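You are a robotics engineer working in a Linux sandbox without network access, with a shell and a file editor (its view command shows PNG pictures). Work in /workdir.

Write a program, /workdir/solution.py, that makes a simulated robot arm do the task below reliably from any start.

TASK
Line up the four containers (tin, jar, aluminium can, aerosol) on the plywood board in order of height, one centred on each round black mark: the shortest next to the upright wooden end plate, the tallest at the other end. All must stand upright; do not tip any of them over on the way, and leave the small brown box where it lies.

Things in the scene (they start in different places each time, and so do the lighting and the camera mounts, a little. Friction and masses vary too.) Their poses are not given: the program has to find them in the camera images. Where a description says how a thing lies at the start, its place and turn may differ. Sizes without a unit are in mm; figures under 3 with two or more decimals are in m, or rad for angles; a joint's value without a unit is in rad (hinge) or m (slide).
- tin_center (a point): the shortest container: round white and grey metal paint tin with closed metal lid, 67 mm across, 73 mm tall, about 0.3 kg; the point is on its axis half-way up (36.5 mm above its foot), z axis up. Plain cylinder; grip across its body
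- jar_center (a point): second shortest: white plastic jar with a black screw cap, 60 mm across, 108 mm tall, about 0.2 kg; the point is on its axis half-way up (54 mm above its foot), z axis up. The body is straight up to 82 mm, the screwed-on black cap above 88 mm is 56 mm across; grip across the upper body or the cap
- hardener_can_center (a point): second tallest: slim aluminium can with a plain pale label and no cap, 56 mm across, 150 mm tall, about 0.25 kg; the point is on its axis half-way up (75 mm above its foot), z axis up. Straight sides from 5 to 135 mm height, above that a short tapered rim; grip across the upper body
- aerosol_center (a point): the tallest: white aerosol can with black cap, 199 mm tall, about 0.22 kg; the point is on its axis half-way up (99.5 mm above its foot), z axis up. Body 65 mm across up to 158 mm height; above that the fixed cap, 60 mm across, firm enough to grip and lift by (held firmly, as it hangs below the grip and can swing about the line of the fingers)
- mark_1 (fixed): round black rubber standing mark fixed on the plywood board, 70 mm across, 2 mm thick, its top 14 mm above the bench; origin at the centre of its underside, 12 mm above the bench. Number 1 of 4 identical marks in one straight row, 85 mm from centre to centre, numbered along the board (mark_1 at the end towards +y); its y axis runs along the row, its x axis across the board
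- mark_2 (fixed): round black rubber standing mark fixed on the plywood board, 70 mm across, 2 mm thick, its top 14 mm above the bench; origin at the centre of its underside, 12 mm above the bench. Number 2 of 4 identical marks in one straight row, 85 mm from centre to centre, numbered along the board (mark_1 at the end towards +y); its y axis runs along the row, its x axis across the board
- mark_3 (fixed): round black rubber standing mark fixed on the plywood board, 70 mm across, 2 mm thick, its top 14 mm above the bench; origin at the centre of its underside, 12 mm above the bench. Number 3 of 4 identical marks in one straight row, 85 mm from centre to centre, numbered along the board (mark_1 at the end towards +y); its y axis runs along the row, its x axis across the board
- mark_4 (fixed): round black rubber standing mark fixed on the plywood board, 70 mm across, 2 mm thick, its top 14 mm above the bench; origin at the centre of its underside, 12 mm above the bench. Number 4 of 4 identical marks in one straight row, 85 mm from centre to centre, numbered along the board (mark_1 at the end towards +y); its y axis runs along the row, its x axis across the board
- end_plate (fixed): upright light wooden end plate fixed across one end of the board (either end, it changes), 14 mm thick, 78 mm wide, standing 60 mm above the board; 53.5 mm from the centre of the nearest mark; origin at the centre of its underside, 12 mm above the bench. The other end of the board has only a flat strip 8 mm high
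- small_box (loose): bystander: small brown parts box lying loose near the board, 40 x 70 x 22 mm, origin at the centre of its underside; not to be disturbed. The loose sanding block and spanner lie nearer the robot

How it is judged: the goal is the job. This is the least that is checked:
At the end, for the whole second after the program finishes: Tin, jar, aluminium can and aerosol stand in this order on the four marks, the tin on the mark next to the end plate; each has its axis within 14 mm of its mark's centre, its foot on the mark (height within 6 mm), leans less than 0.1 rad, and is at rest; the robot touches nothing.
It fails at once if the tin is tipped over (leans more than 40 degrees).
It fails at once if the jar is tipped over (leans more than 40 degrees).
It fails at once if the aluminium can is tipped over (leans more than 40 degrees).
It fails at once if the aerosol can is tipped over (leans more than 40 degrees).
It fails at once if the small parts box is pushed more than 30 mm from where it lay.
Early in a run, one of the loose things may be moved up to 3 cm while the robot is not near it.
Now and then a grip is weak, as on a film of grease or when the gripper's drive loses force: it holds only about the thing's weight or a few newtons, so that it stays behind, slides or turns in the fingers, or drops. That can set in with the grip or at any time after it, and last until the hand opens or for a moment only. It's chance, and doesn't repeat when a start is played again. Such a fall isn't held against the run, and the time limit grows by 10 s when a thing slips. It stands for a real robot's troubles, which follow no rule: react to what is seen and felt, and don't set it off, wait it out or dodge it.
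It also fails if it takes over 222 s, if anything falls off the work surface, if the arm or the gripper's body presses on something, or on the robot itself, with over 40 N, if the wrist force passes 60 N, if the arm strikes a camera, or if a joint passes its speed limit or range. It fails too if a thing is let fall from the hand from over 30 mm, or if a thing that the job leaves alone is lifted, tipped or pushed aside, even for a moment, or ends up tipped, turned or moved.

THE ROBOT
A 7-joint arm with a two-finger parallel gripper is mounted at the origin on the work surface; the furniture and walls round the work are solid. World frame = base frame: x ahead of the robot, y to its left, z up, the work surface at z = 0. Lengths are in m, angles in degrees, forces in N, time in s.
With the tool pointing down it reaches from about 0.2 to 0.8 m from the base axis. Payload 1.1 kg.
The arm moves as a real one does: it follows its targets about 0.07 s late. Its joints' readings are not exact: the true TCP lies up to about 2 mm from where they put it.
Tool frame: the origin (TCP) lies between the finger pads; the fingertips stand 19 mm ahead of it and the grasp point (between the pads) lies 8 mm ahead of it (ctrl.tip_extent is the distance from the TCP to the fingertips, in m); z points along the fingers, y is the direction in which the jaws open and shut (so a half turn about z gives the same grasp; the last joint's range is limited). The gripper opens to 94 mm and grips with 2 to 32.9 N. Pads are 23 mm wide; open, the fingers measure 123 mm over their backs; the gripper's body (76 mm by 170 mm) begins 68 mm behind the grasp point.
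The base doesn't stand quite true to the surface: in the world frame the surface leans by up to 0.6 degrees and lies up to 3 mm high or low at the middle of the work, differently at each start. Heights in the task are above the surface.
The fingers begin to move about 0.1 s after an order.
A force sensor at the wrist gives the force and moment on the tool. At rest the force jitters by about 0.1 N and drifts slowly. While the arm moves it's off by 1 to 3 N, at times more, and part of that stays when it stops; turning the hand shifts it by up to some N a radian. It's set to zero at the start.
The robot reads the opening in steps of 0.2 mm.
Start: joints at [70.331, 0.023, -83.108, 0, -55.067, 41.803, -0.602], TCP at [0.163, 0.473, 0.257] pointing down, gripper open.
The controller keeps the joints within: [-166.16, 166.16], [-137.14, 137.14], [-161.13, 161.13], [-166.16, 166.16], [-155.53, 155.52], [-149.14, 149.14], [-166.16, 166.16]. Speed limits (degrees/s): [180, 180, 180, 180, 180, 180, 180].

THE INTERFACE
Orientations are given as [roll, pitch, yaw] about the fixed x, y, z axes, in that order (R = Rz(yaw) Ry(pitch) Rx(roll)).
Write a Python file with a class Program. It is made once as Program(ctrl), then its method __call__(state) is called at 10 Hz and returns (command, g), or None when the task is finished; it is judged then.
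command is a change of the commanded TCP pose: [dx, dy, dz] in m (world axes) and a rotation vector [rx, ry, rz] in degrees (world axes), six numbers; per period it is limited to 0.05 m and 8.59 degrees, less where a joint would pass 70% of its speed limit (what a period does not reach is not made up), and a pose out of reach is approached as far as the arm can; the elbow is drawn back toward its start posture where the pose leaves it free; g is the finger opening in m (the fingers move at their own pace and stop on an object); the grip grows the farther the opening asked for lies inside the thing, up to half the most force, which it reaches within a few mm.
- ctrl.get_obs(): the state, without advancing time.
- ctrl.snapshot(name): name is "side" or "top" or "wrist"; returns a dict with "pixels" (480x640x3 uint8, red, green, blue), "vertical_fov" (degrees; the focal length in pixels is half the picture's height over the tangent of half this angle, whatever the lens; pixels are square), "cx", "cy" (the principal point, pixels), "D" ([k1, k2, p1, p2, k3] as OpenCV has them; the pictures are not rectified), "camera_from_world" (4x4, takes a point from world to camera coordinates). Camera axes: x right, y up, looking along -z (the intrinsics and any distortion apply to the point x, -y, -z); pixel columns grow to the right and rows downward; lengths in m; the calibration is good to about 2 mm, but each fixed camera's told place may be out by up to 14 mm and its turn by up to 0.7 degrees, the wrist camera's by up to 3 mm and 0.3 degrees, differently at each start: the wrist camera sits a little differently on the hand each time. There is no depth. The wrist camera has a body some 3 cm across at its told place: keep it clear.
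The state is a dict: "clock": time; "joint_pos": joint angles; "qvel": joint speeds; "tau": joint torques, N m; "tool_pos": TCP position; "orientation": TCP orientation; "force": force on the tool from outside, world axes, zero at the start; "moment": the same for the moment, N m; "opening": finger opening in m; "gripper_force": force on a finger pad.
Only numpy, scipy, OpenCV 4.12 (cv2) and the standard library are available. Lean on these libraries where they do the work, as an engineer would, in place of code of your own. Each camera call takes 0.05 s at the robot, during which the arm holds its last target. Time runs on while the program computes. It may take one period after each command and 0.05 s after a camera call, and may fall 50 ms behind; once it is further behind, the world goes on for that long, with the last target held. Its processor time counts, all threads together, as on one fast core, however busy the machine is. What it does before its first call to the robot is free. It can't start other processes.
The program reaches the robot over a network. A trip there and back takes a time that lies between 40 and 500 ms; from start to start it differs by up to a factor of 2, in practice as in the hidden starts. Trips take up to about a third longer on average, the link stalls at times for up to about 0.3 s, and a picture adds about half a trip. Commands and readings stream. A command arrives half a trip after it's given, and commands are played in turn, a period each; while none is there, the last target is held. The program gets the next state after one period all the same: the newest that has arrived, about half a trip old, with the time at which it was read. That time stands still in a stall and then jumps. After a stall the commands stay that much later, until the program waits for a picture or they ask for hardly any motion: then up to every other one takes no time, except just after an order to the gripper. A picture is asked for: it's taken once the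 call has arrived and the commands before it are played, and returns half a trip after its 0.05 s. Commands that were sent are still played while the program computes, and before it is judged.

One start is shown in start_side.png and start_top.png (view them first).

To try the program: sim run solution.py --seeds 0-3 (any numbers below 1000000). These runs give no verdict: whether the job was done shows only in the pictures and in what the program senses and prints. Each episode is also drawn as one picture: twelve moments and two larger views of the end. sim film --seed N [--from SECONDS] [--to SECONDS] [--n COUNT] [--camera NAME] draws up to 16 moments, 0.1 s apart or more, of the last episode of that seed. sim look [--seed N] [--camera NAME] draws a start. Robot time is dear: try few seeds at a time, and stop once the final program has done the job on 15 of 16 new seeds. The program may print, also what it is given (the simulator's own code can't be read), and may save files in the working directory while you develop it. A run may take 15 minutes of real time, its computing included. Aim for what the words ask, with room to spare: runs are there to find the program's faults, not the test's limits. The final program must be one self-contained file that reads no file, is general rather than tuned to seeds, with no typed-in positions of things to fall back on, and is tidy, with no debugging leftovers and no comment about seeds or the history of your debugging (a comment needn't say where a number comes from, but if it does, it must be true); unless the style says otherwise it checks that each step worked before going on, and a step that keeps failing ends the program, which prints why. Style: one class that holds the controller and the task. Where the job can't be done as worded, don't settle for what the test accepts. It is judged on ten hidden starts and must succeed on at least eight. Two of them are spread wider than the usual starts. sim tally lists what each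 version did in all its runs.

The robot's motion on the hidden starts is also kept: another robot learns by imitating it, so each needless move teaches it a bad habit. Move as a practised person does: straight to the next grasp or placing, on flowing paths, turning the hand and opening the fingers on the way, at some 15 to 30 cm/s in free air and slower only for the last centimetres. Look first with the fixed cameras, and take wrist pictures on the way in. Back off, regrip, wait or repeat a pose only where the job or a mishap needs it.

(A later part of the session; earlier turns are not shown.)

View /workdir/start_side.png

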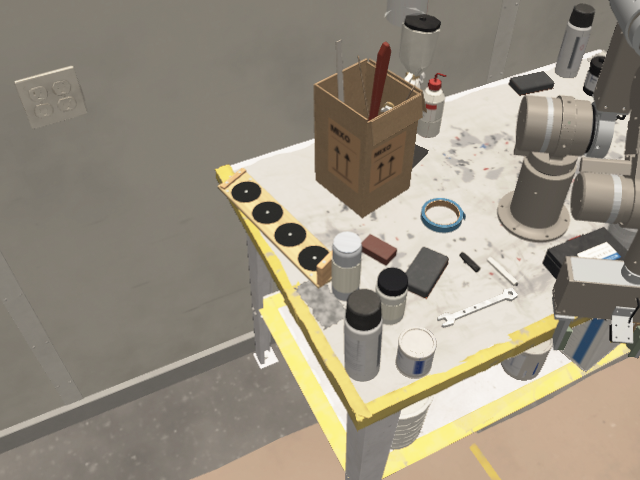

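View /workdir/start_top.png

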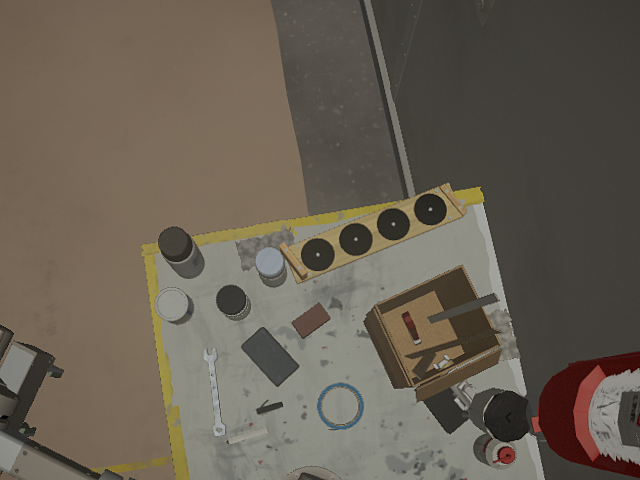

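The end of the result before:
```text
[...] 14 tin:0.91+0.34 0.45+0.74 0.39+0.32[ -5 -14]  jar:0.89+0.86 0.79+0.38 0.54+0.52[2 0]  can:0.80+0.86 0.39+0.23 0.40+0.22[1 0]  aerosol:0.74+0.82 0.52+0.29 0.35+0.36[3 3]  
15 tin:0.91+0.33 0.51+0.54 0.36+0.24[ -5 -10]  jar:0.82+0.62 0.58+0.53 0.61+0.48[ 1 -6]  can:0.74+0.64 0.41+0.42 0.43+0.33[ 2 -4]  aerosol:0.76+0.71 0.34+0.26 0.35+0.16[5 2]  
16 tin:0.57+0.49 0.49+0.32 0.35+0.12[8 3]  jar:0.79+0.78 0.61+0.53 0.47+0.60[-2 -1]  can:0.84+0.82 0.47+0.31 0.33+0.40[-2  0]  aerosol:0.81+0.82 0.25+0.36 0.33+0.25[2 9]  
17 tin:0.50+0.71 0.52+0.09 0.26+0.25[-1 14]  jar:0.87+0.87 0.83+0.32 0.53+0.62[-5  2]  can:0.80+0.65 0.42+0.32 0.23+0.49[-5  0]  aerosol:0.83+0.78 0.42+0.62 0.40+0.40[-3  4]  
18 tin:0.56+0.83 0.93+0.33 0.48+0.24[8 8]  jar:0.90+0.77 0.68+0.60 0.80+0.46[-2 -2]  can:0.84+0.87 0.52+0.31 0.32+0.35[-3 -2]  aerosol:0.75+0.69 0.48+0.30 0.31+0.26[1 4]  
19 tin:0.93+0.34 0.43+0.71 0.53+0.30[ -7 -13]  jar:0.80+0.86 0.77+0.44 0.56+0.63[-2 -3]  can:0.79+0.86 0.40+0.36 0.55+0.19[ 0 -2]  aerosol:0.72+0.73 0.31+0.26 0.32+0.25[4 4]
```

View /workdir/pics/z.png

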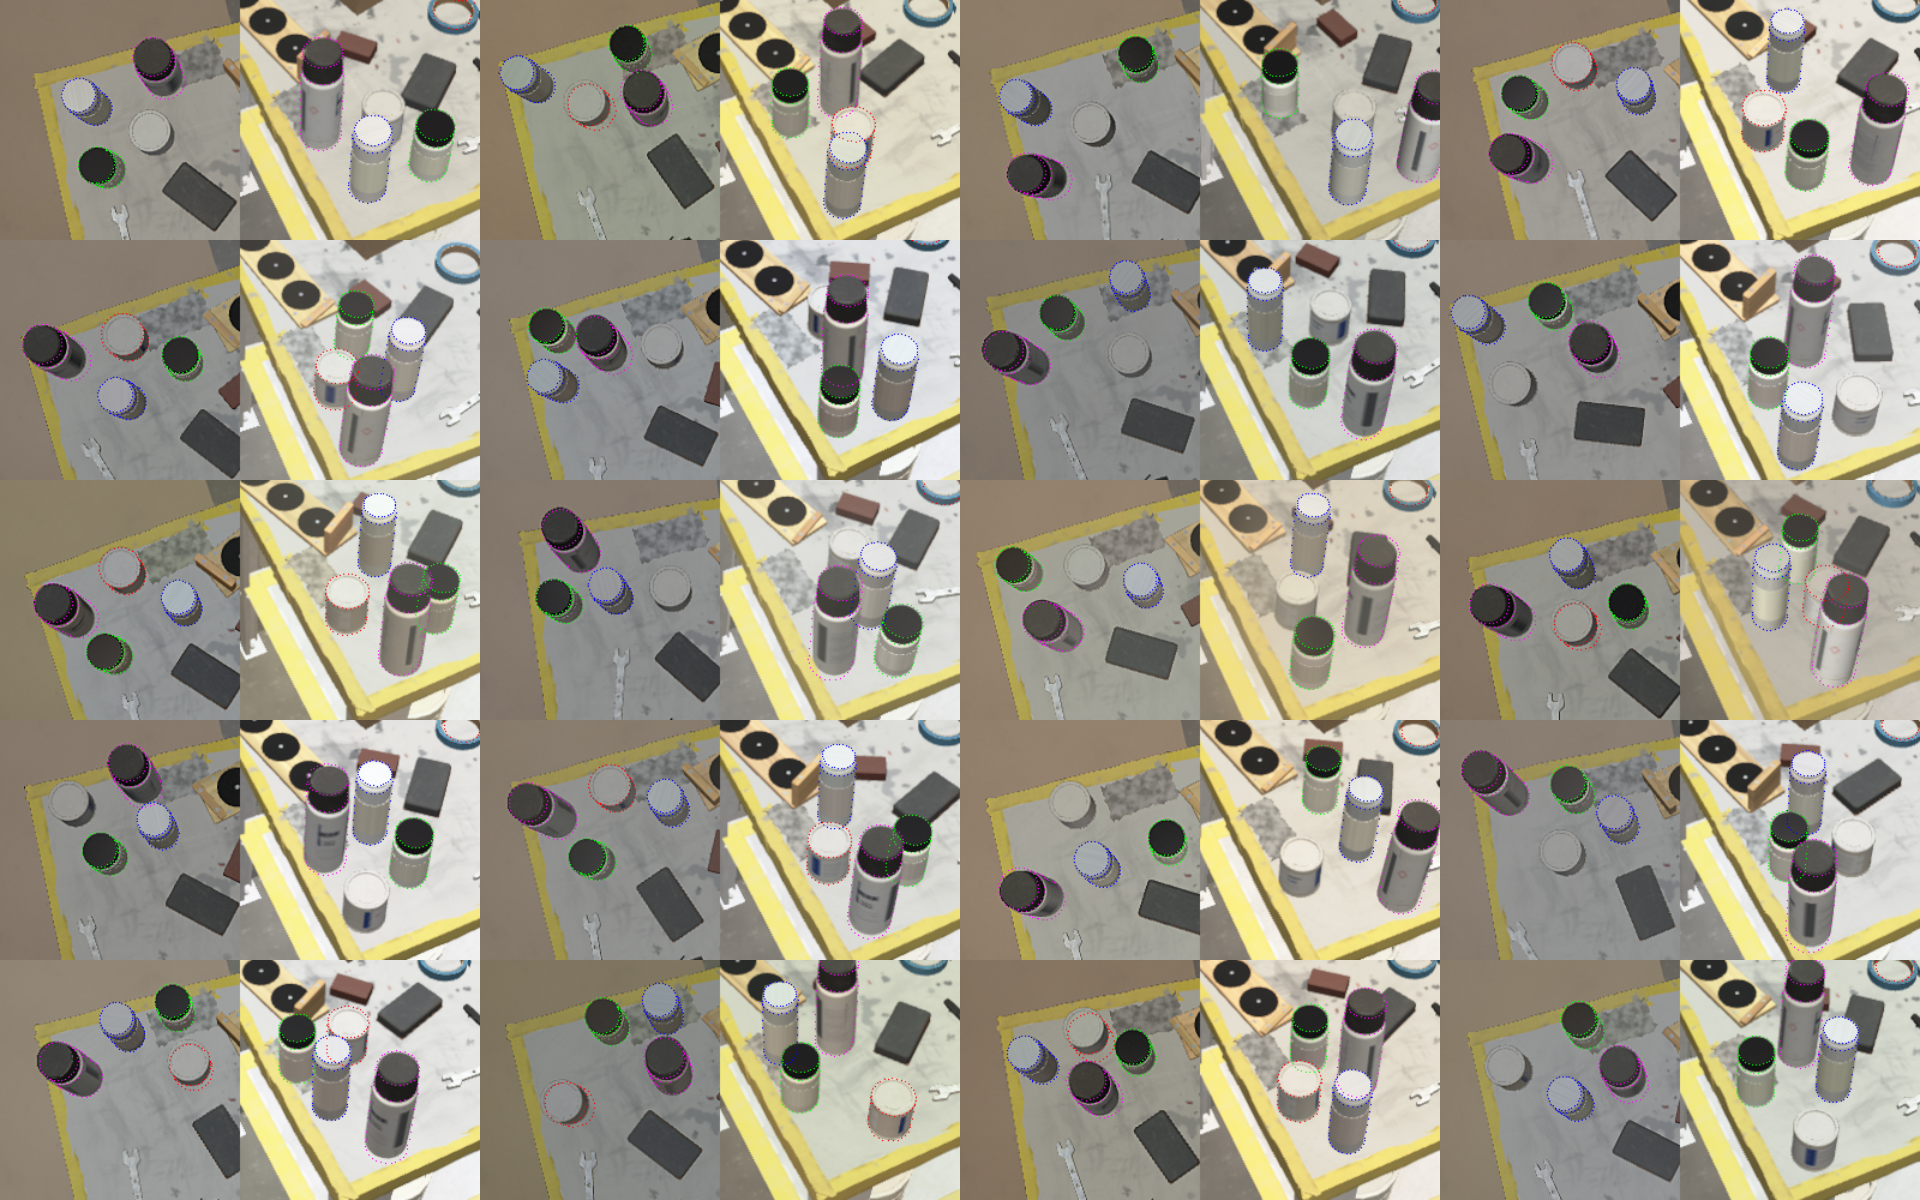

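```bash
cd /workdir; cat > solution.py <<'E'
"""Line up four containers by height on the marks of a plywood board.

The fixed cameras find the board and the containers by matching their known outlines to
the edges in the pictures; the wrist camera refines each place on the way in. The
containers go tallest first, so that the hand is always above the ones still waiting.
Lengths are in m and angles in rad. A hand pose is [x, y, z, yaw], pointing down.
"""
import itertools
from types import SimpleNamespace as Record

import cv2
import numpy as np
from scipy import signal
from scipy.spatial.transform import Rotation

# Shortest first. rings: (z, radius) of circles on the top; rims: (z, radius) of circles
# round the side; walls: (z from, z to, radius); grip: TCP height above the foot.
SHAPES = {
    "tin": dict(height=0.073, radius=0.0335, dark_top=False, grip=0.045,
                rings=[(0.073, 0.0335), (0.073, 0.028)], rims=[(0.0, 0.0335)],
                walls=[(0.0, 0.073, 0.0335)]),
    "jar": dict(height=0.108, radius=0.030, dark_top=True, grip=0.078,
                rings=[(0.108, 0.028)], rims=[(0.0, 0.030), (0.088, 0.028)],
                walls=[(0.0, 0.082, 0.030), (0.088, 0.108, 0.028)]),
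    "can": dict(height=0.150, radius=0.028, dark_top=False, grip=0.120,
                rings=[(0.150, 0.0255)], rims=[(0.002, 0.028), (0.135, 0.028)],
                walls=[(0.0, 0.135, 0.028)]),
    "aerosol": dict(height=0.199, radius=0.0325, dark_top=True, grip=0.184,
                    rings=[(0.199, 0.029)], rims=[(0.0, 0.0325), (0.162, 0.030)],
                    walls=[(0.0, 0.158, 0.0325), (0.162, 0.197, 0.030)]),
}
MARK_RADIUS, MARK_PITCH, MARK_TOP = 0.035, 0.085, 0.014
PLATE_OFFSET, PLATE_TOP, PLATE_HALF_WIDTH, PLATE_HALF_THICKNESS = 0.0535, 0.072, 0.039, 0.007

PERIOD = 0.1
OPEN = 0.094
SQUEEZE = 0.018                 # how far inside a container the fingers are sent
TIP = 0.019                     # fingertips below the TCP
REACH = (0.27, 0.80)            # distance from the base at which a container can be gripped
LAST_JOINT_LIMIT = np.radians(155)
FREE_SPEED, CARRY_SPEED, NEAR_SPEED, TOUCH_SPEED = 0.28, 0.24, 0.08, 0.015
TURN_SPEED = np.radians(72)
BLEND_TIME = 0.6
SIDE_GAP, TOP_GAP = 0.014, 0.028    # room kept beside and above obstacles
CARRY_HEIGHT = 0.055            # least height of a carried foot: clears the flat clutter
TOUCH_FORCE = 4.0
WRIST_ROWS = 250                # below this picture row the hand hides the scene
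GOOD_MATCH = 0.45
ATTEMPTS = 4


class Program:
    def __init__(self, ctrl):
        self.ctrl = ctrl
        self.state = ctrl.get_obs()
        self.pose = np.r_[self.state["tool_pos"], np.radians(self.state["orientation"][2])]
        self.opening = OPEN
        self.things = [Record(name=name, slot=slot, foot=None, placed=False, **shape)
                       for slot, (name, shape) in enumerate(SHAPES.items())]
        self.held = None
        self.row = None             # [x, y, z, heading] of the marks, heading to the plate
        self.row_in_top = None      # the same as the top camera has it
        self.row_refined = False
        self.touch_offset = None    # felt minus expected height at the last placing
        self.steps = self.job()

    def __call__(self, state):
        self.state = state
        try:
            return next(self.steps, None)
        except RuntimeError as error:
            print("stopped:", error)
            return None

    # ------------------------------------------------------------------ the task

    def job(self):
        self.survey()
        for _ in range(ATTEMPTS * len(self.things)):
            waiting = [thing for thing in self.things if not thing.placed]
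            if not waiting:
                break
            thing = waiting[-1]
            if not (yield from self.pick(thing)):
                continue
            if not (yield from self.place(thing)):
                raise RuntimeError("lost")
        yield from self.move([(self.pose + [0, 0, 0.10, 0], FREE_SPEED)])

    def pick(self, thing):
        """Look at a container from above, come down on it and grip it."""
        for back, up in ((0.015, 0.10), (0.06, 0.14)):
            yaw = self.grasp_yaw(thing)
            spot = thing.foot[:2] + back * self.direction(yaw)
            yield from self.move(self.route(np.r_[spot, thing.foot[2] + thing.height + up, yaw]))
            if self.refine(thing, self.look("wrist")):
                break
        else:
            raise RuntimeError(f"the wrist camera does not find the {thing.name}")
        grasp = np.r_[thing.foot + [0, 0, thing.grip], self.grasp_yaw(thing)]
        depth = thing.height - thing.grip + TIP
        yield from self.move([(grasp + [0, 0, depth + 0.03, 0], 0.18),
                              (grasp + [0, 0, 0.015, 0], 0.16), (grasp, NEAR_SPEED)])
        self.opening = 2 * thing.radius - SQUEEZE
        for _ in range(25):
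            yield self.command(self.pose)
            if self.state["gripper_force"] > 10:
                break
        self.held = thing
        return True

    def place(self, thing):
        """Carry the held container to its mark, set it down by feel and let go."""
        goal = self.place_pose(thing)
        if not self.row_refined:
            hover = goal + [0, 0, 0.06, 0]
            if not (yield from self.move(self.route(hover), self.grip_lost)):
                return False
            self.refine_row(self.look("wrist"))
            goal = self.place_pose(thing)
            path = []
        else:
            path = self.route(goal + [0, 0, 0.04, 0])
        margin = 0.007 if self.touch_offset is None else 0.003
        near = goal + [0, 0, (self.touch_offset or 0) + margin, 0]
        path += [(near + [0, 0, 0.02, 0], 0.12), (near, 0.06)]
        if not (yield from self.move(path, self.grip_lost)):
            return False
        base = self.state["force"][2]
        for _ in range(20):
            yield self.command(self.pose - [0, 0, TOUCH_SPEED * PERIOD, 0])
            if self.state["force"][2] - base > TOUCH_FORCE:
                break
        self.touch_offset = self.state["tool_pos"][2] - goal[2]
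        self.opening = OPEN
        self.held = None
        for _ in range(20):
            yield self.command(self.pose)
            if self.state["opening"] > 2 * thing.radius + 0.005:
                break
        thing.foot, thing.placed = self.marks(self.row)[3 - thing.slot], True
        return True

    def grip_lost(self):
        return self.state["gripper_force"] < 0.5

    def place_pose(self, thing):
        """Jaws across the board, the camera on the side away from the taller neighbours."""
        mark = self.marks(self.row)[3 - thing.slot]
        return np.r_[mark + [0, 0, thing.grip], self.within_range(self.row[3] + np.pi, mark)]

    def grasp_yaw(self, thing):
        """The yaw nearest to that of the placing at which the hand clears the neighbours."""
        wanted = self.place_pose(thing)[3]
        turns = np.radians(sorted(range(-180, 181, 10), key=abs))
        yaws = wanted + turns
        yaws = yaws[np.abs(yaws - self.neutral_yaw(thing.foot)) < LAST_JOINT_LIMIT]
        poses = np.c_[np.tile(thing.foot + [0, 0, thing.grip], (len(yaws), 1)), yaws]
        for gap in (SIDE_GAP, 0.008, 0.003):
            free = self.floor(poses, self.obstacles(thing, 0.0), gap, 0.006) <= poses[:, 2]
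            if free.any():
                return yaws[free.argmax()]
        raise RuntimeError(f"there is no room for the hand round the {thing.name}")

    @staticmethod
    def neutral_yaw(point):
        """The hand's yaw over a point when the last joint is in the middle of its range."""
        return np.arctan2(point[1], point[0]) - np.pi

    def within_range(self, yaw, point):
        neutral = self.neutral_yaw(point)
        return neutral + (yaw - neutral + np.pi) % (2 * np.pi) - np.pi

    # ------------------------------------------------------------------ motion

    @staticmethod
    def direction(angle):
        return np.stack([np.cos(angle), np.sin(angle)], -1)

    def command(self, pose):
        step, self.pose = pose - self.pose, pose
        return np.r_[step[:3], 0.0, 0.0, np.degrees(step[3])], self.opening

    def move(self, path, stop=None):
        """Flow through (pose, speed) waypoints; brake and return False once stop() holds."""
        poses, times = [self.pose], [0.0]
        for pose, speed in path:
            change = pose - poses[-1]
            times.append(times[-1] + max(np.linalg.norm(change[:3]) / speed,
                                         abs(change[3]) / TURN_SPEED, 1e-3))
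            poses.append(pose)
        fine = 5
        window = signal.windows.hann(int(round(BLEND_TIME / PERIOD)) * fine + 1)
        periods = int(np.ceil((times[-1] + BLEND_TIME) / PERIOD - 0.5))
        clock = np.arange(1 - len(window), periods * fine + 1) * PERIOD / fine
        track = np.stack([np.convolve(np.interp(clock, times, axis), window / window.sum(), "valid")
                          for axis in np.transpose(poses)], -1)[fine::fine]
        track[-1] = poses[-1]
        step = np.zeros(4)
        for pose in track:
            if stop and stop():
                for share in (0.55, 0.2):
                    yield self.command(self.pose + share * step)
                return False
            step = pose - self.pose
            yield self.command(pose)
        return True

    def obstacles(self, skip, doubt):
        """Upright cylinders (x, y, radius, top); those not yet placed are widened by doubt."""
        found = [(*thing.foot[:2], thing.radius + (0 if thing.placed else doubt),
                  thing.foot[2] + thing.height) for thing in self.things if thing is not skip]
        plate = self.plate_centre(self.row)
        across = self.direction(self.row[3] + np.pi / 2)
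        found += [(*(plate[:2] + side * across), 0.004, plate[2])
                  for side in np.linspace(-PLATE_HALF_WIDTH, PLATE_HALF_WIDTH, 5)]
        return np.array(found)

    def floor(self, poses, obstacles, side_gap, top_gap):
        """The lowest TCP height at each pose at which hand and load clear the obstacles."""
        # Boxes in the tool frame: centre x, half x, half y, rounding, underside over the TCP.
        half_span = self.opening / 2 + 0.015 if self.held is None else self.held.radius + 0.015
        parts = [(0.0, 0.012, half_span, 0.0, -TIP),        # fingers
                 (0.0, 0.030, 0.085, 0.0, 0.058),           # body
                 (-0.045, 0.025, 0.020, 0.0, 0.042),        # bracket
                 (-0.074, 0.0, 0.0, 0.020, 0.115)]          # camera
        if self.held:
            parts.append((0.0, 0.0, 0.0, self.held.radius, -self.held.grip))
        offset = obstacles[:, :2] - poses[:, None, :2]
        x = np.einsum("pok,pk->po", offset, self.direction(poses[:, 3]))
        y = np.einsum("pok,pk->po", offset, self.direction(poses[:, 3] + np.pi / 2))
        lowest = np.zeros(len(poses))
        for centre, half_x, half_y, rounding, underside in parts:
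            gap = np.hypot(np.maximum(np.abs(x - centre) - half_x, 0),
                           np.maximum(np.abs(y) - half_y, 0)) - rounding - obstacles[:, 2]
            needed = np.where(gap < side_gap, obstacles[:, 3] + top_gap - underside, 0)
            lowest = np.maximum(lowest, needed.max(1))
        return lowest

    def route(self, goal):
        """Waypoints of the lowest arch to a pose that clears everything on the way.

        The hand comes to the board and leaves it along the row, which keeps it away from
        what stands beside the board.
        """
        ends = self.marks(self.row)[[0, -1], :2]
        entry, far = sorted(ends, key=lambda end: -end[1])
        inward = (far - entry) / np.linalg.norm(far - entry)
        corners = [self.pose[:2], goal[:2]]
        depths = sorted((corner - entry) @ inward for corner in corners)
        if depths[0] < -0.06 and depths[1] > 0.04:
            corners.insert(1, entry - 0.02 * inward)
        stations = np.r_[0, np.cumsum(np.linalg.norm(np.diff(corners, axis=0), axis=1) + 1e-6)]
        along = np.linspace(0, stations[-1], int(stations[-1] / 0.005) + 2)
        poses = np.zeros((len(along), 4))
        for axis in (0, 1):
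            poses[:, axis] = np.interp(along, stations, np.array(corners)[:, axis])
        turned = stations[1] if depths[1] == (goal[:2] - entry) @ inward else stations[-1]
        poses[:, 3] = np.interp(along, [0, turned], [self.pose[3], goal[3]])

        lowest = self.floor(poses, self.obstacles(self.held, 0.02), SIDE_GAP, TOP_GAP)
        lowest = np.maximum(lowest, CARRY_HEIGHT + (self.held.grip if self.held else TIP))
        lowest[[0, -1]] = np.maximum(lowest[[0, -1]], [self.pose[2], goal[2]])
        poses[:, 2] = self.arch(along, lowest)
        speed = CARRY_SPEED if self.held else FREE_SPEED
        return [(pose, speed) for pose in (*poses, goal)]

    @staticmethod
    def arch(along, lowest):
        """The upper convex hull of a height profile."""
        knots = [0]
        while knots[-1] < len(along) - 1:
            last = knots[-1]
            slopes = (lowest[last + 1:] - lowest[last]) / (along[last + 1:] - along[last])
            knots.append(last + 1 + slopes.argmax())
        return np.interp(along, along[knots], lowest[knots])

    # ------------------------------------------------------------------ finding things

    def survey(self):
        """Find the board, its end plate and the containers with the fixed cameras."""
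        top, side = self.look("top"), self.look("side")
        row = self.find_row(top)
        row_in_side, _ = self.fit_row(side, row, 0.048, 0.004)
        flip = np.array([0, 0, 0, np.pi])
        evidence = [self.plate_match(top, row + turn) + self.plate_match(side, row_in_side + turn)
                    for turn in (0 * flip, flip)]
        self.row_in_top = row + flip * np.argmax(evidence)
        self.row = self.row_in_top.copy()
        self.side_shift = (row_in_side - row)[:3]

        options = [self.candidates(thing, top, side) for thing in self.things]
        choices = [choice for choice in itertools.product(*options)
                   if all(np.linalg.norm(a[1] - b[1]) > 0.05
                          for a, b in itertools.combinations(choice, 2))]
        if not choices:
            raise RuntimeError("the fixed cameras do not find all four containers")
        best = max(choices, key=lambda choice: sum(score for score, _ in choice))
        for thing, (_, foot) in zip(self.things, best):
            thing.foot = foot

    def candidates(self, thing, top, side):
        """The best few (score, foot) at which the fixed cameras see such a container."""
        pixels = self.circles(top, thing.rings[0][1], thing.height, 25)
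        found = []
        for pixel, xy in zip(pixels, self.unproject(top, pixels, thing.height)):
            dark = np.median(cv2.getRectSubPix(top.grey, (13, 13), tuple(pixel))) < 100
            if dark == thing.dark_top and REACH[0] < np.hypot(*xy) < REACH[1]:
                foot, score = self.fit(top, thing, np.r_[xy, 0.0], 0.009, 0.003)
                found.append((score, foot))
        found.sort(key=lambda option: -option[0])
        return [(score + 0.5 * self.fit(side, thing, foot + self.side_shift, 0.015, 0.003)[1], foot)
                for score, foot in found[:4] if score > 0.3]

    def refine(self, thing, wrist):
        """Correct a container's place from a wrist picture; False if it is not seen."""
        others = [other.foot for other in self.things if other is not thing]
        foot, score = self.fit(wrist, thing, thing.foot, 0.051, 0.003, others)
        if score < GOOD_MATCH:
            return False
        thing.foot = foot
        return True

    def refine_row(self, wrist):
        """Correct the marks from a wrist picture, and with them the top camera's error."""
        row, score = self.fit_row(wrist, self.row, 0.039, 0.003)
        if score < GOOD_MATCH:
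            raise RuntimeError("the wrist camera does not find the marks")
        row = self.fit_row(wrist, row, 0.003, 0.001, np.arange(-0.008, 0.0081, 0.002))[0]
        for thing in self.things:
            if thing is not self.held:
                thing.foot = thing.foot + np.r_[(row - self.row)[:2], 0]
        self.row, self.row_refined = row, True

    @staticmethod
    def marks(row):
        """Centres of the marks' tops for one or many row poses; the last is by the plate."""
        x, y, z, heading = np.moveaxis(np.asarray(row)[..., None], -2, 0)
        along = (np.arange(4) - 1.5) * MARK_PITCH
        return np.stack([x + along * np.cos(heading), y + along * np.sin(heading),
                         z + 0 * along], -1)

    def plate_centre(self, row):
        """The middle of the end plate's top."""
        return self.marks(row)[-1] + np.r_[PLATE_OFFSET * self.direction(row[3]),
                                           PLATE_TOP - MARK_TOP]

    def find_row(self, top):
        """Try every row that two round things in the picture would be part of."""
        centres = self.unproject(top, self.circles(top, MARK_RADIUS, MARK_TOP, 20), MARK_TOP)
        rows = []
        for a, b in itertools.combinations(centres, 2):
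            length = np.linalg.norm(b - a)
            if abs(length - MARK_PITCH) < 0.008:
                heading = np.arctan2(*(b - a)[::-1])
                rows += [np.r_[(a + b) / 2 + shift * (b - a), MARK_TOP, heading]
                         for shift in (-1, 0, 1)]
        if rows:
            best = rows[self.row_match(top, np.array(rows)).argmax()]
            row, score = self.fit_row(top, best, 0.002, 0.002)
            if score > 0.75:
                return row
        raise RuntimeError("the top camera does not find the marks")

    def fit_row(self, view, row, reach, step, heights=(0.0,)):
        for reach, step, turn in ((reach, step, 0.02), (step, step / 4, 0.005)):
            shifts = np.arange(-reach, reach + step / 2, step)
            grid = np.meshgrid(shifts, shifts, heights, [-turn, 0, turn])
            rows = row + np.stack(grid, -1).reshape(-1, 4)
            scores = self.row_match(view, rows)
            row = rows[scores.argmax()]
        return row, scores.max()

    def fit(self, view, thing, foot, reach, step, taken=()):
        """The best (foot, score) near a guess, keeping away from places that are taken."""
        for reach, step in ((reach, step), (step, step / 4)):
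            shifts = np.arange(-reach, reach + step / 2, step)
            feet = foot + np.stack(np.meshgrid(shifts, shifts, [0.0]), -1).reshape(-1, 3)
            scores = self.match(view, *self.outline(view, thing, feet))
            for other in taken:
                scores[np.linalg.norm(feet[:, :2] - other[:2], axis=1) < 0.035] = 0
            foot = feet[scores.argmax()]
        return foot, scores.max()

    # ------------------------------------------------------------------ outlines in pictures

    def outline(self, view, thing, feet):
        """Points, tangents and weights of the edges an upright container shows a camera."""
        to_eye = view.eye[:2] - feet[:, :2]
        facing = np.arctan2(to_eye[:, 1], to_eye[:, 0])[:, None]
        distance = np.linalg.norm(to_eye, axis=1)[:, None] + 1e-9
        pieces = []

        def add(angle, radius, z, weight, upright=False):
            cos, sin, z, weight = np.broadcast_arrays(np.cos(angle), np.sin(angle), z, weight)
            tangent = [0 * z, 0 * z, 0 * z + 1] if upright else [-sin, cos, 0 * z]
            pieces.append((feet[:, None] + np.stack([radius * cos, radius * sin, z], -1),
                           np.stack(tangent, -1), weight))

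        for z, radius in thing.rings:
            add(facing + np.linspace(0, 2 * np.pi, 32, endpoint=False), radius, z,
                1 / len(thing.rings) ** 0.5)
        for z, radius in thing.rims:
            seen = np.arccos(np.minimum(radius / distance, 1))
            add(facing + seen * np.linspace(-1, 1, 14), radius, z, seen / 1.3)
        for low, high, radius in thing.walls:
            seen = np.arccos(np.minimum(radius / distance, 1))
            heights = np.linspace(low, high, int((high - low) / 0.02) + 3)[1:-1]
            for side in (-1, 1):
                add(facing + side * seen, radius, heights, seen / 1.3, upright=True)
        return [np.concatenate(part, 1) for part in zip(*pieces)]

    def row_match(self, view, rows):
        angles = np.linspace(0, 2 * np.pi, 24, endpoint=False)
        ring = np.c_[self.direction(angles), 0 * angles]
        points = (self.marks(rows)[:, :, None] + MARK_RADIUS * ring).reshape(len(rows), -1, 3)
        return self.match(view, points, np.tile(np.cross([0, 0, 1], ring), (4, 1)))

    def plate_match(self, view, row):
        """How well the end plate's upper edges show at the head of a row, at any skew."""
        headings = row[3] + np.radians(np.arange(-21, 22, 3))
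        normal = np.c_[self.direction(headings), 0 * headings][:, None]
        up = np.array([0.0, 0.0, 1.0])
        across = np.cross(up, normal)
        along = np.linspace(-0.85, 0.85, 10)[:, None] * PLATE_HALF_WIDTH
        down = np.linspace(-0.04, -0.005, 5)[:, None] * up
        points = [along * across + side * PLATE_HALF_THICKNESS * normal for side in (-1, 1)]
        points += [down + side * PLATE_HALF_WIDTH * across for side in (-1, 1)]
        tangents = [across + 0 * along] * 2 + [up + 0 * points[-1]] * 2
        return self.match(view, self.plate_centre(row) + np.concatenate(points, 1),
                          np.concatenate(tangents, 1)).max()

    def match(self, view, points, tangents, weights=1.0):
        """Score, up to 1, of each outline: how well picture edges run along its visible part."""
        pixels = self.project(view, points)
        dx, dy = np.moveaxis(self.project(view, points + 1e-3 * tangents) - pixels, -1, 0)
        edges = cv2.remap(view.edges, pixels.astype(np.float32), None, cv2.INTER_LINEAR)
        agreement = ((edges[..., 0] * (dy * dy - dx * dx) - edges[..., 1] * 2 * dx * dy)
                     / (dx * dx + dy * dy + 1e-12))
        seen = weights * ((pixels > 0) & (pixels < view.limit)).all(-1)
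        return (agreement * seen).sum(1) / np.maximum(seen.sum(1), 0.3 * points.shape[1])

    @staticmethod
    def circles(view, radius, z, count):
        """Pixels of the strongest level circles of a given size, seen from above."""
        size = view.matrix[0, 0] * radius / (view.eye[2] - z)
        half = int(size) + 3
        y, x = np.mgrid[-half:half + 1, -half:half + 1]
        ring = np.exp(-((np.hypot(x, y) - size) / 0.8) ** 2)
        ring, angle = ring / ring.sum(), 2 * np.arctan2(y, x)
        response = (cv2.filter2D(view.edges[..., 0], -1, ring * np.cos(angle))
                    + cv2.filter2D(view.edges[..., 1], -1, ring * np.sin(angle)))
        peaks = np.argwhere((response == cv2.dilate(response, np.ones((15, 15)))) & (response > 0.1))
        return peaks[np.argsort(-response[tuple(peaks.T)])[:count], ::-1].astype(float)

    def look(self, camera):
        """Take a picture; its edges are kept as doubled-angle vectors of length up to 1."""
        shot = self.ctrl.snapshot(camera)
        rgb = shot["pixels"]
        height, width = rgb.shape[:2]
        image = cv2.GaussianBlur(16 * np.sqrt(rgb.astype(np.float32)), (0, 0), 0.7)
        gx = cv2.Scharr(image, -1, 1, 0, scale=1 / 32)
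        gy = cv2.Scharr(image, -1, 0, 1, scale=1 / 32)
        xx, yy, xy = (cv2.transform(product, np.full((1, 3), 1 / 3))
                      for product in (gx * gx, gy * gy, gx * gy))
        edges = cv2.merge([xx - yy, 2 * xy]) / (xx + yy + 4.0)[..., None]
        focal = height / 2 / np.tan(np.radians(shot["vertical_fov"]) / 2)
        pose = np.diag([1.0, -1.0, -1.0, 1.0]) @ shot["camera_from_world"]
        return Record(
            grey=cv2.cvtColor(rgb, cv2.COLOR_RGB2GRAY),
            edges=cv2.GaussianBlur(edges, (0, 0), 1.2 if camera == "wrist" else 0.6),
            limit=(width - 1, WRIST_ROWS if camera == "wrist" else height - 1),
            rotation=pose[:3, :3], eye=np.linalg.inv(pose)[:3, 3],
            matrix=np.array([[focal, 0, shot["cx"]], [0, focal, shot["cy"]], [0, 0, 1]]),
            distortion=np.asarray(shot["D"], float))

    @staticmethod
    def project(view, points):
        """cv2.projectPoints without its Jacobian, which is too slow for so many points."""
        x, y, z = np.moveaxis((points - view.eye) @ view.rotation.T, -1, 0)
        x, y = x / z, y / z
        k1, k2, p1, p2, k3 = view.distortion
        r2 = np.minimum(x * x + y * y, 1.5)
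        scale = 1 + r2 * (k1 + r2 * (k2 + r2 * k3)) + 2 * (p1 * y + p2 * x)
        return (np.stack([x * scale + p2 * r2, y * scale + p1 * r2], -1) * view.matrix[0, 0]
                + view.matrix[:2, 2])

    @staticmethod
    def unproject(view, pixels, z):
        """Where the rays of some pixels meet the level plane at height z."""
        flat = cv2.undistortPoints(np.reshape(pixels, (-1, 1, 2)), view.matrix, view.distortion)
        rays = np.c_[flat[:, 0], np.ones(len(flat))] @ view.rotation
        return (view.eye + rays * (z - view.eye[2]) / rays[:, 2:])[:, :2]
E
cat > dev/t4.py <<'E'
import sys,pickle,time;sys.path.insert(0,'.')
import numpy as np
from solution import *
np.set_printoptions(precision=3,suppress=True)
class C:
    def __init__(s,d): s.d=d
    def get_obs(s): return s.d['st']
    def snapshot(s,n): return s.d[n]
ims=[]
for i in range(20):
    d=pickle.load(open(f'data/s{i}.pkl','rb'));t=time.process_time()
    p=Program(C(d));p.survey();t=time.process_time()-t
    v,w=p.look('top'),p.look('side')
    F=np.array([th.foot for th in p.things])
    print(i,round(t,2),p.row,[np.round(sorted([a for a,_ in p.candidates(th,v,w)])[::-1][:2],2).tolist() for th in p.things],round(min(np.linalg.norm(a-b) for a,b in itertools.combinations(F,2)),3))
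    im=d['top']['pixels'].copy()
    for th,c in zip(p.things,((255,0,0),(0,255,0),(0,0,255),(255,0,255))):
        for q in p.project(v,p.outline(v,th,th.foot[None])[0])[0]: im[int(q[1]+.5),int(q[0]+.5)]=c
    cv2.circle(im,tuple(p.project(v,p.plate_centre(p.row)).astype(int)),3,(255,0,0),-1)
    ims.append(im[140:380,100:500])
cv2.imwrite('pics/z.png',np.vstack([np.hstack(ims[i:i+4]) for i in range(0,20,4)])[...,::-1])
E
python3 dev/t4.py
```

View /workdir/pics/z.png

```text
0 0.25 [ 0.566 -0.118  0.014  2.033] [[0.79, 0.67], [1.33, 0.91], [1.24, 0.56], [1.08, 0.63]] 0.097
1 0.25 [ 0.55  -0.071  0.014 -1.097] [[0.79, 0.66], [1.18, 0.94], [1.2, 0.55], [1.02, 0.59]] 0.094
2 0.26 [ 0.568 -0.114  0.014  2.026] [[0.79, 0.66], [1.16, 0.86], [1.22, 0.5], [1.12, 0.59]] 0.114
3 0.25 [ 0.556 -0.131  0.014 -1.032] [[0.92, 0.7], [1.34, 0.94], [1.23, 0.52], [1.22, 0.6]] 0.095
4 0.25 [ 0.551 -0.099  0.014 -1.125] [[0.75, 0.57], [1.22, 0.81], [1.11, 0.75], [1.16, 0.59]] 0.1
5 0.25 [ 0.559 -0.092  0.014 -1.09 ] [[0.68, 0.57], [1.21, 0.98], [1.22, 0.78], [1.0, 0.58]] 0.087
6 0.26 [ 0.559 -0.117  0.014  2.086] [[0.8, 0.59], [1.33, 0.8], [1.19, 0.51], [1.2, 0.61]] 0.097
7 0.25 [ 0.557 -0.109  0.014  2.083] [[0.8, 0.69], [1.25, 1.0], [1.24, 0.62], [1.09, 0.62]] 0.11
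8 0.26 [ 0.558 -0.091  0.014  2.133] [[0.91, 0.73], [1.09, 0.97], [1.22, 0.85], [1.19, 0.66]] 0.091
9 0.25 [ 0.575 -0.113  0.014 -1.008] [[0.65, 0.47], [1.31, 0.93], [1.01, 0.65], [1.12, 0.57]] 0.09
10 0.25 [ 0.561 -0.115  0.014 -1.109] [[0.79, 0.65], [1.31, 0.8], [1.16, 0.52], [1.12, 0.6]] 0.104
11 0.25 [ 0.538 -0.105  0.014 -1.119] [[0.65, 0.58], [1.17, 0.88], [1.08, 0.59], [1.11, 0.6]] 0.091
12 0.26 [ 0.556 -0.074  0.014 -1.104] [[0.89, 0.72], [1.34, 0.91], [1.18, 0.79], [1.06, 0.57]] 0.087
13 0.26 [ 0.582 -0.079  0.014  2.052] [[0.87, 0.64], [1.12, 0.81], [1.2, 0.76], [1.21, 0.55]] 0.101
14 0.25 [ 0.563 -0.109  0.014 -1.086] [[0.9, 0.66], [1.31, 0.96], [1.19, 0.5], [1.12, 0.68]] 0.109
15 0.26 [ 0.562 -0.083  0.014  2.02 ] [[0.75, 0.59], [1.1, 0.82], [1.03, 0.7], [1.15, 0.52]] 0.094
16 0.25 [ 0.551 -0.122  0.014  2.064] [[0.8, 0.6], [1.16, 0.85], [1.22, 0.62], [1.2, 0.61]] 0.091
17 0.26 [ 0.547 -0.114  0.014 -1.075] [[0.87, 0.56], [1.29, 0.98], [1.1, 0.56], [1.2, 0.59]] 0.093
18 0.26 [ 0.56  -0.084  0.014 -1.117] [[0.96, 0.64], [1.27, 1.02], [1.25, 0.69], [1.07, 0.56]] 0.089
19 0.26 [ 0.569 -0.112  0.014 -1.05 ] [[0.92, 0.66], [1.21, 0.97], [1.19, 0.55], [1.09, 0.58]] 0.094
```

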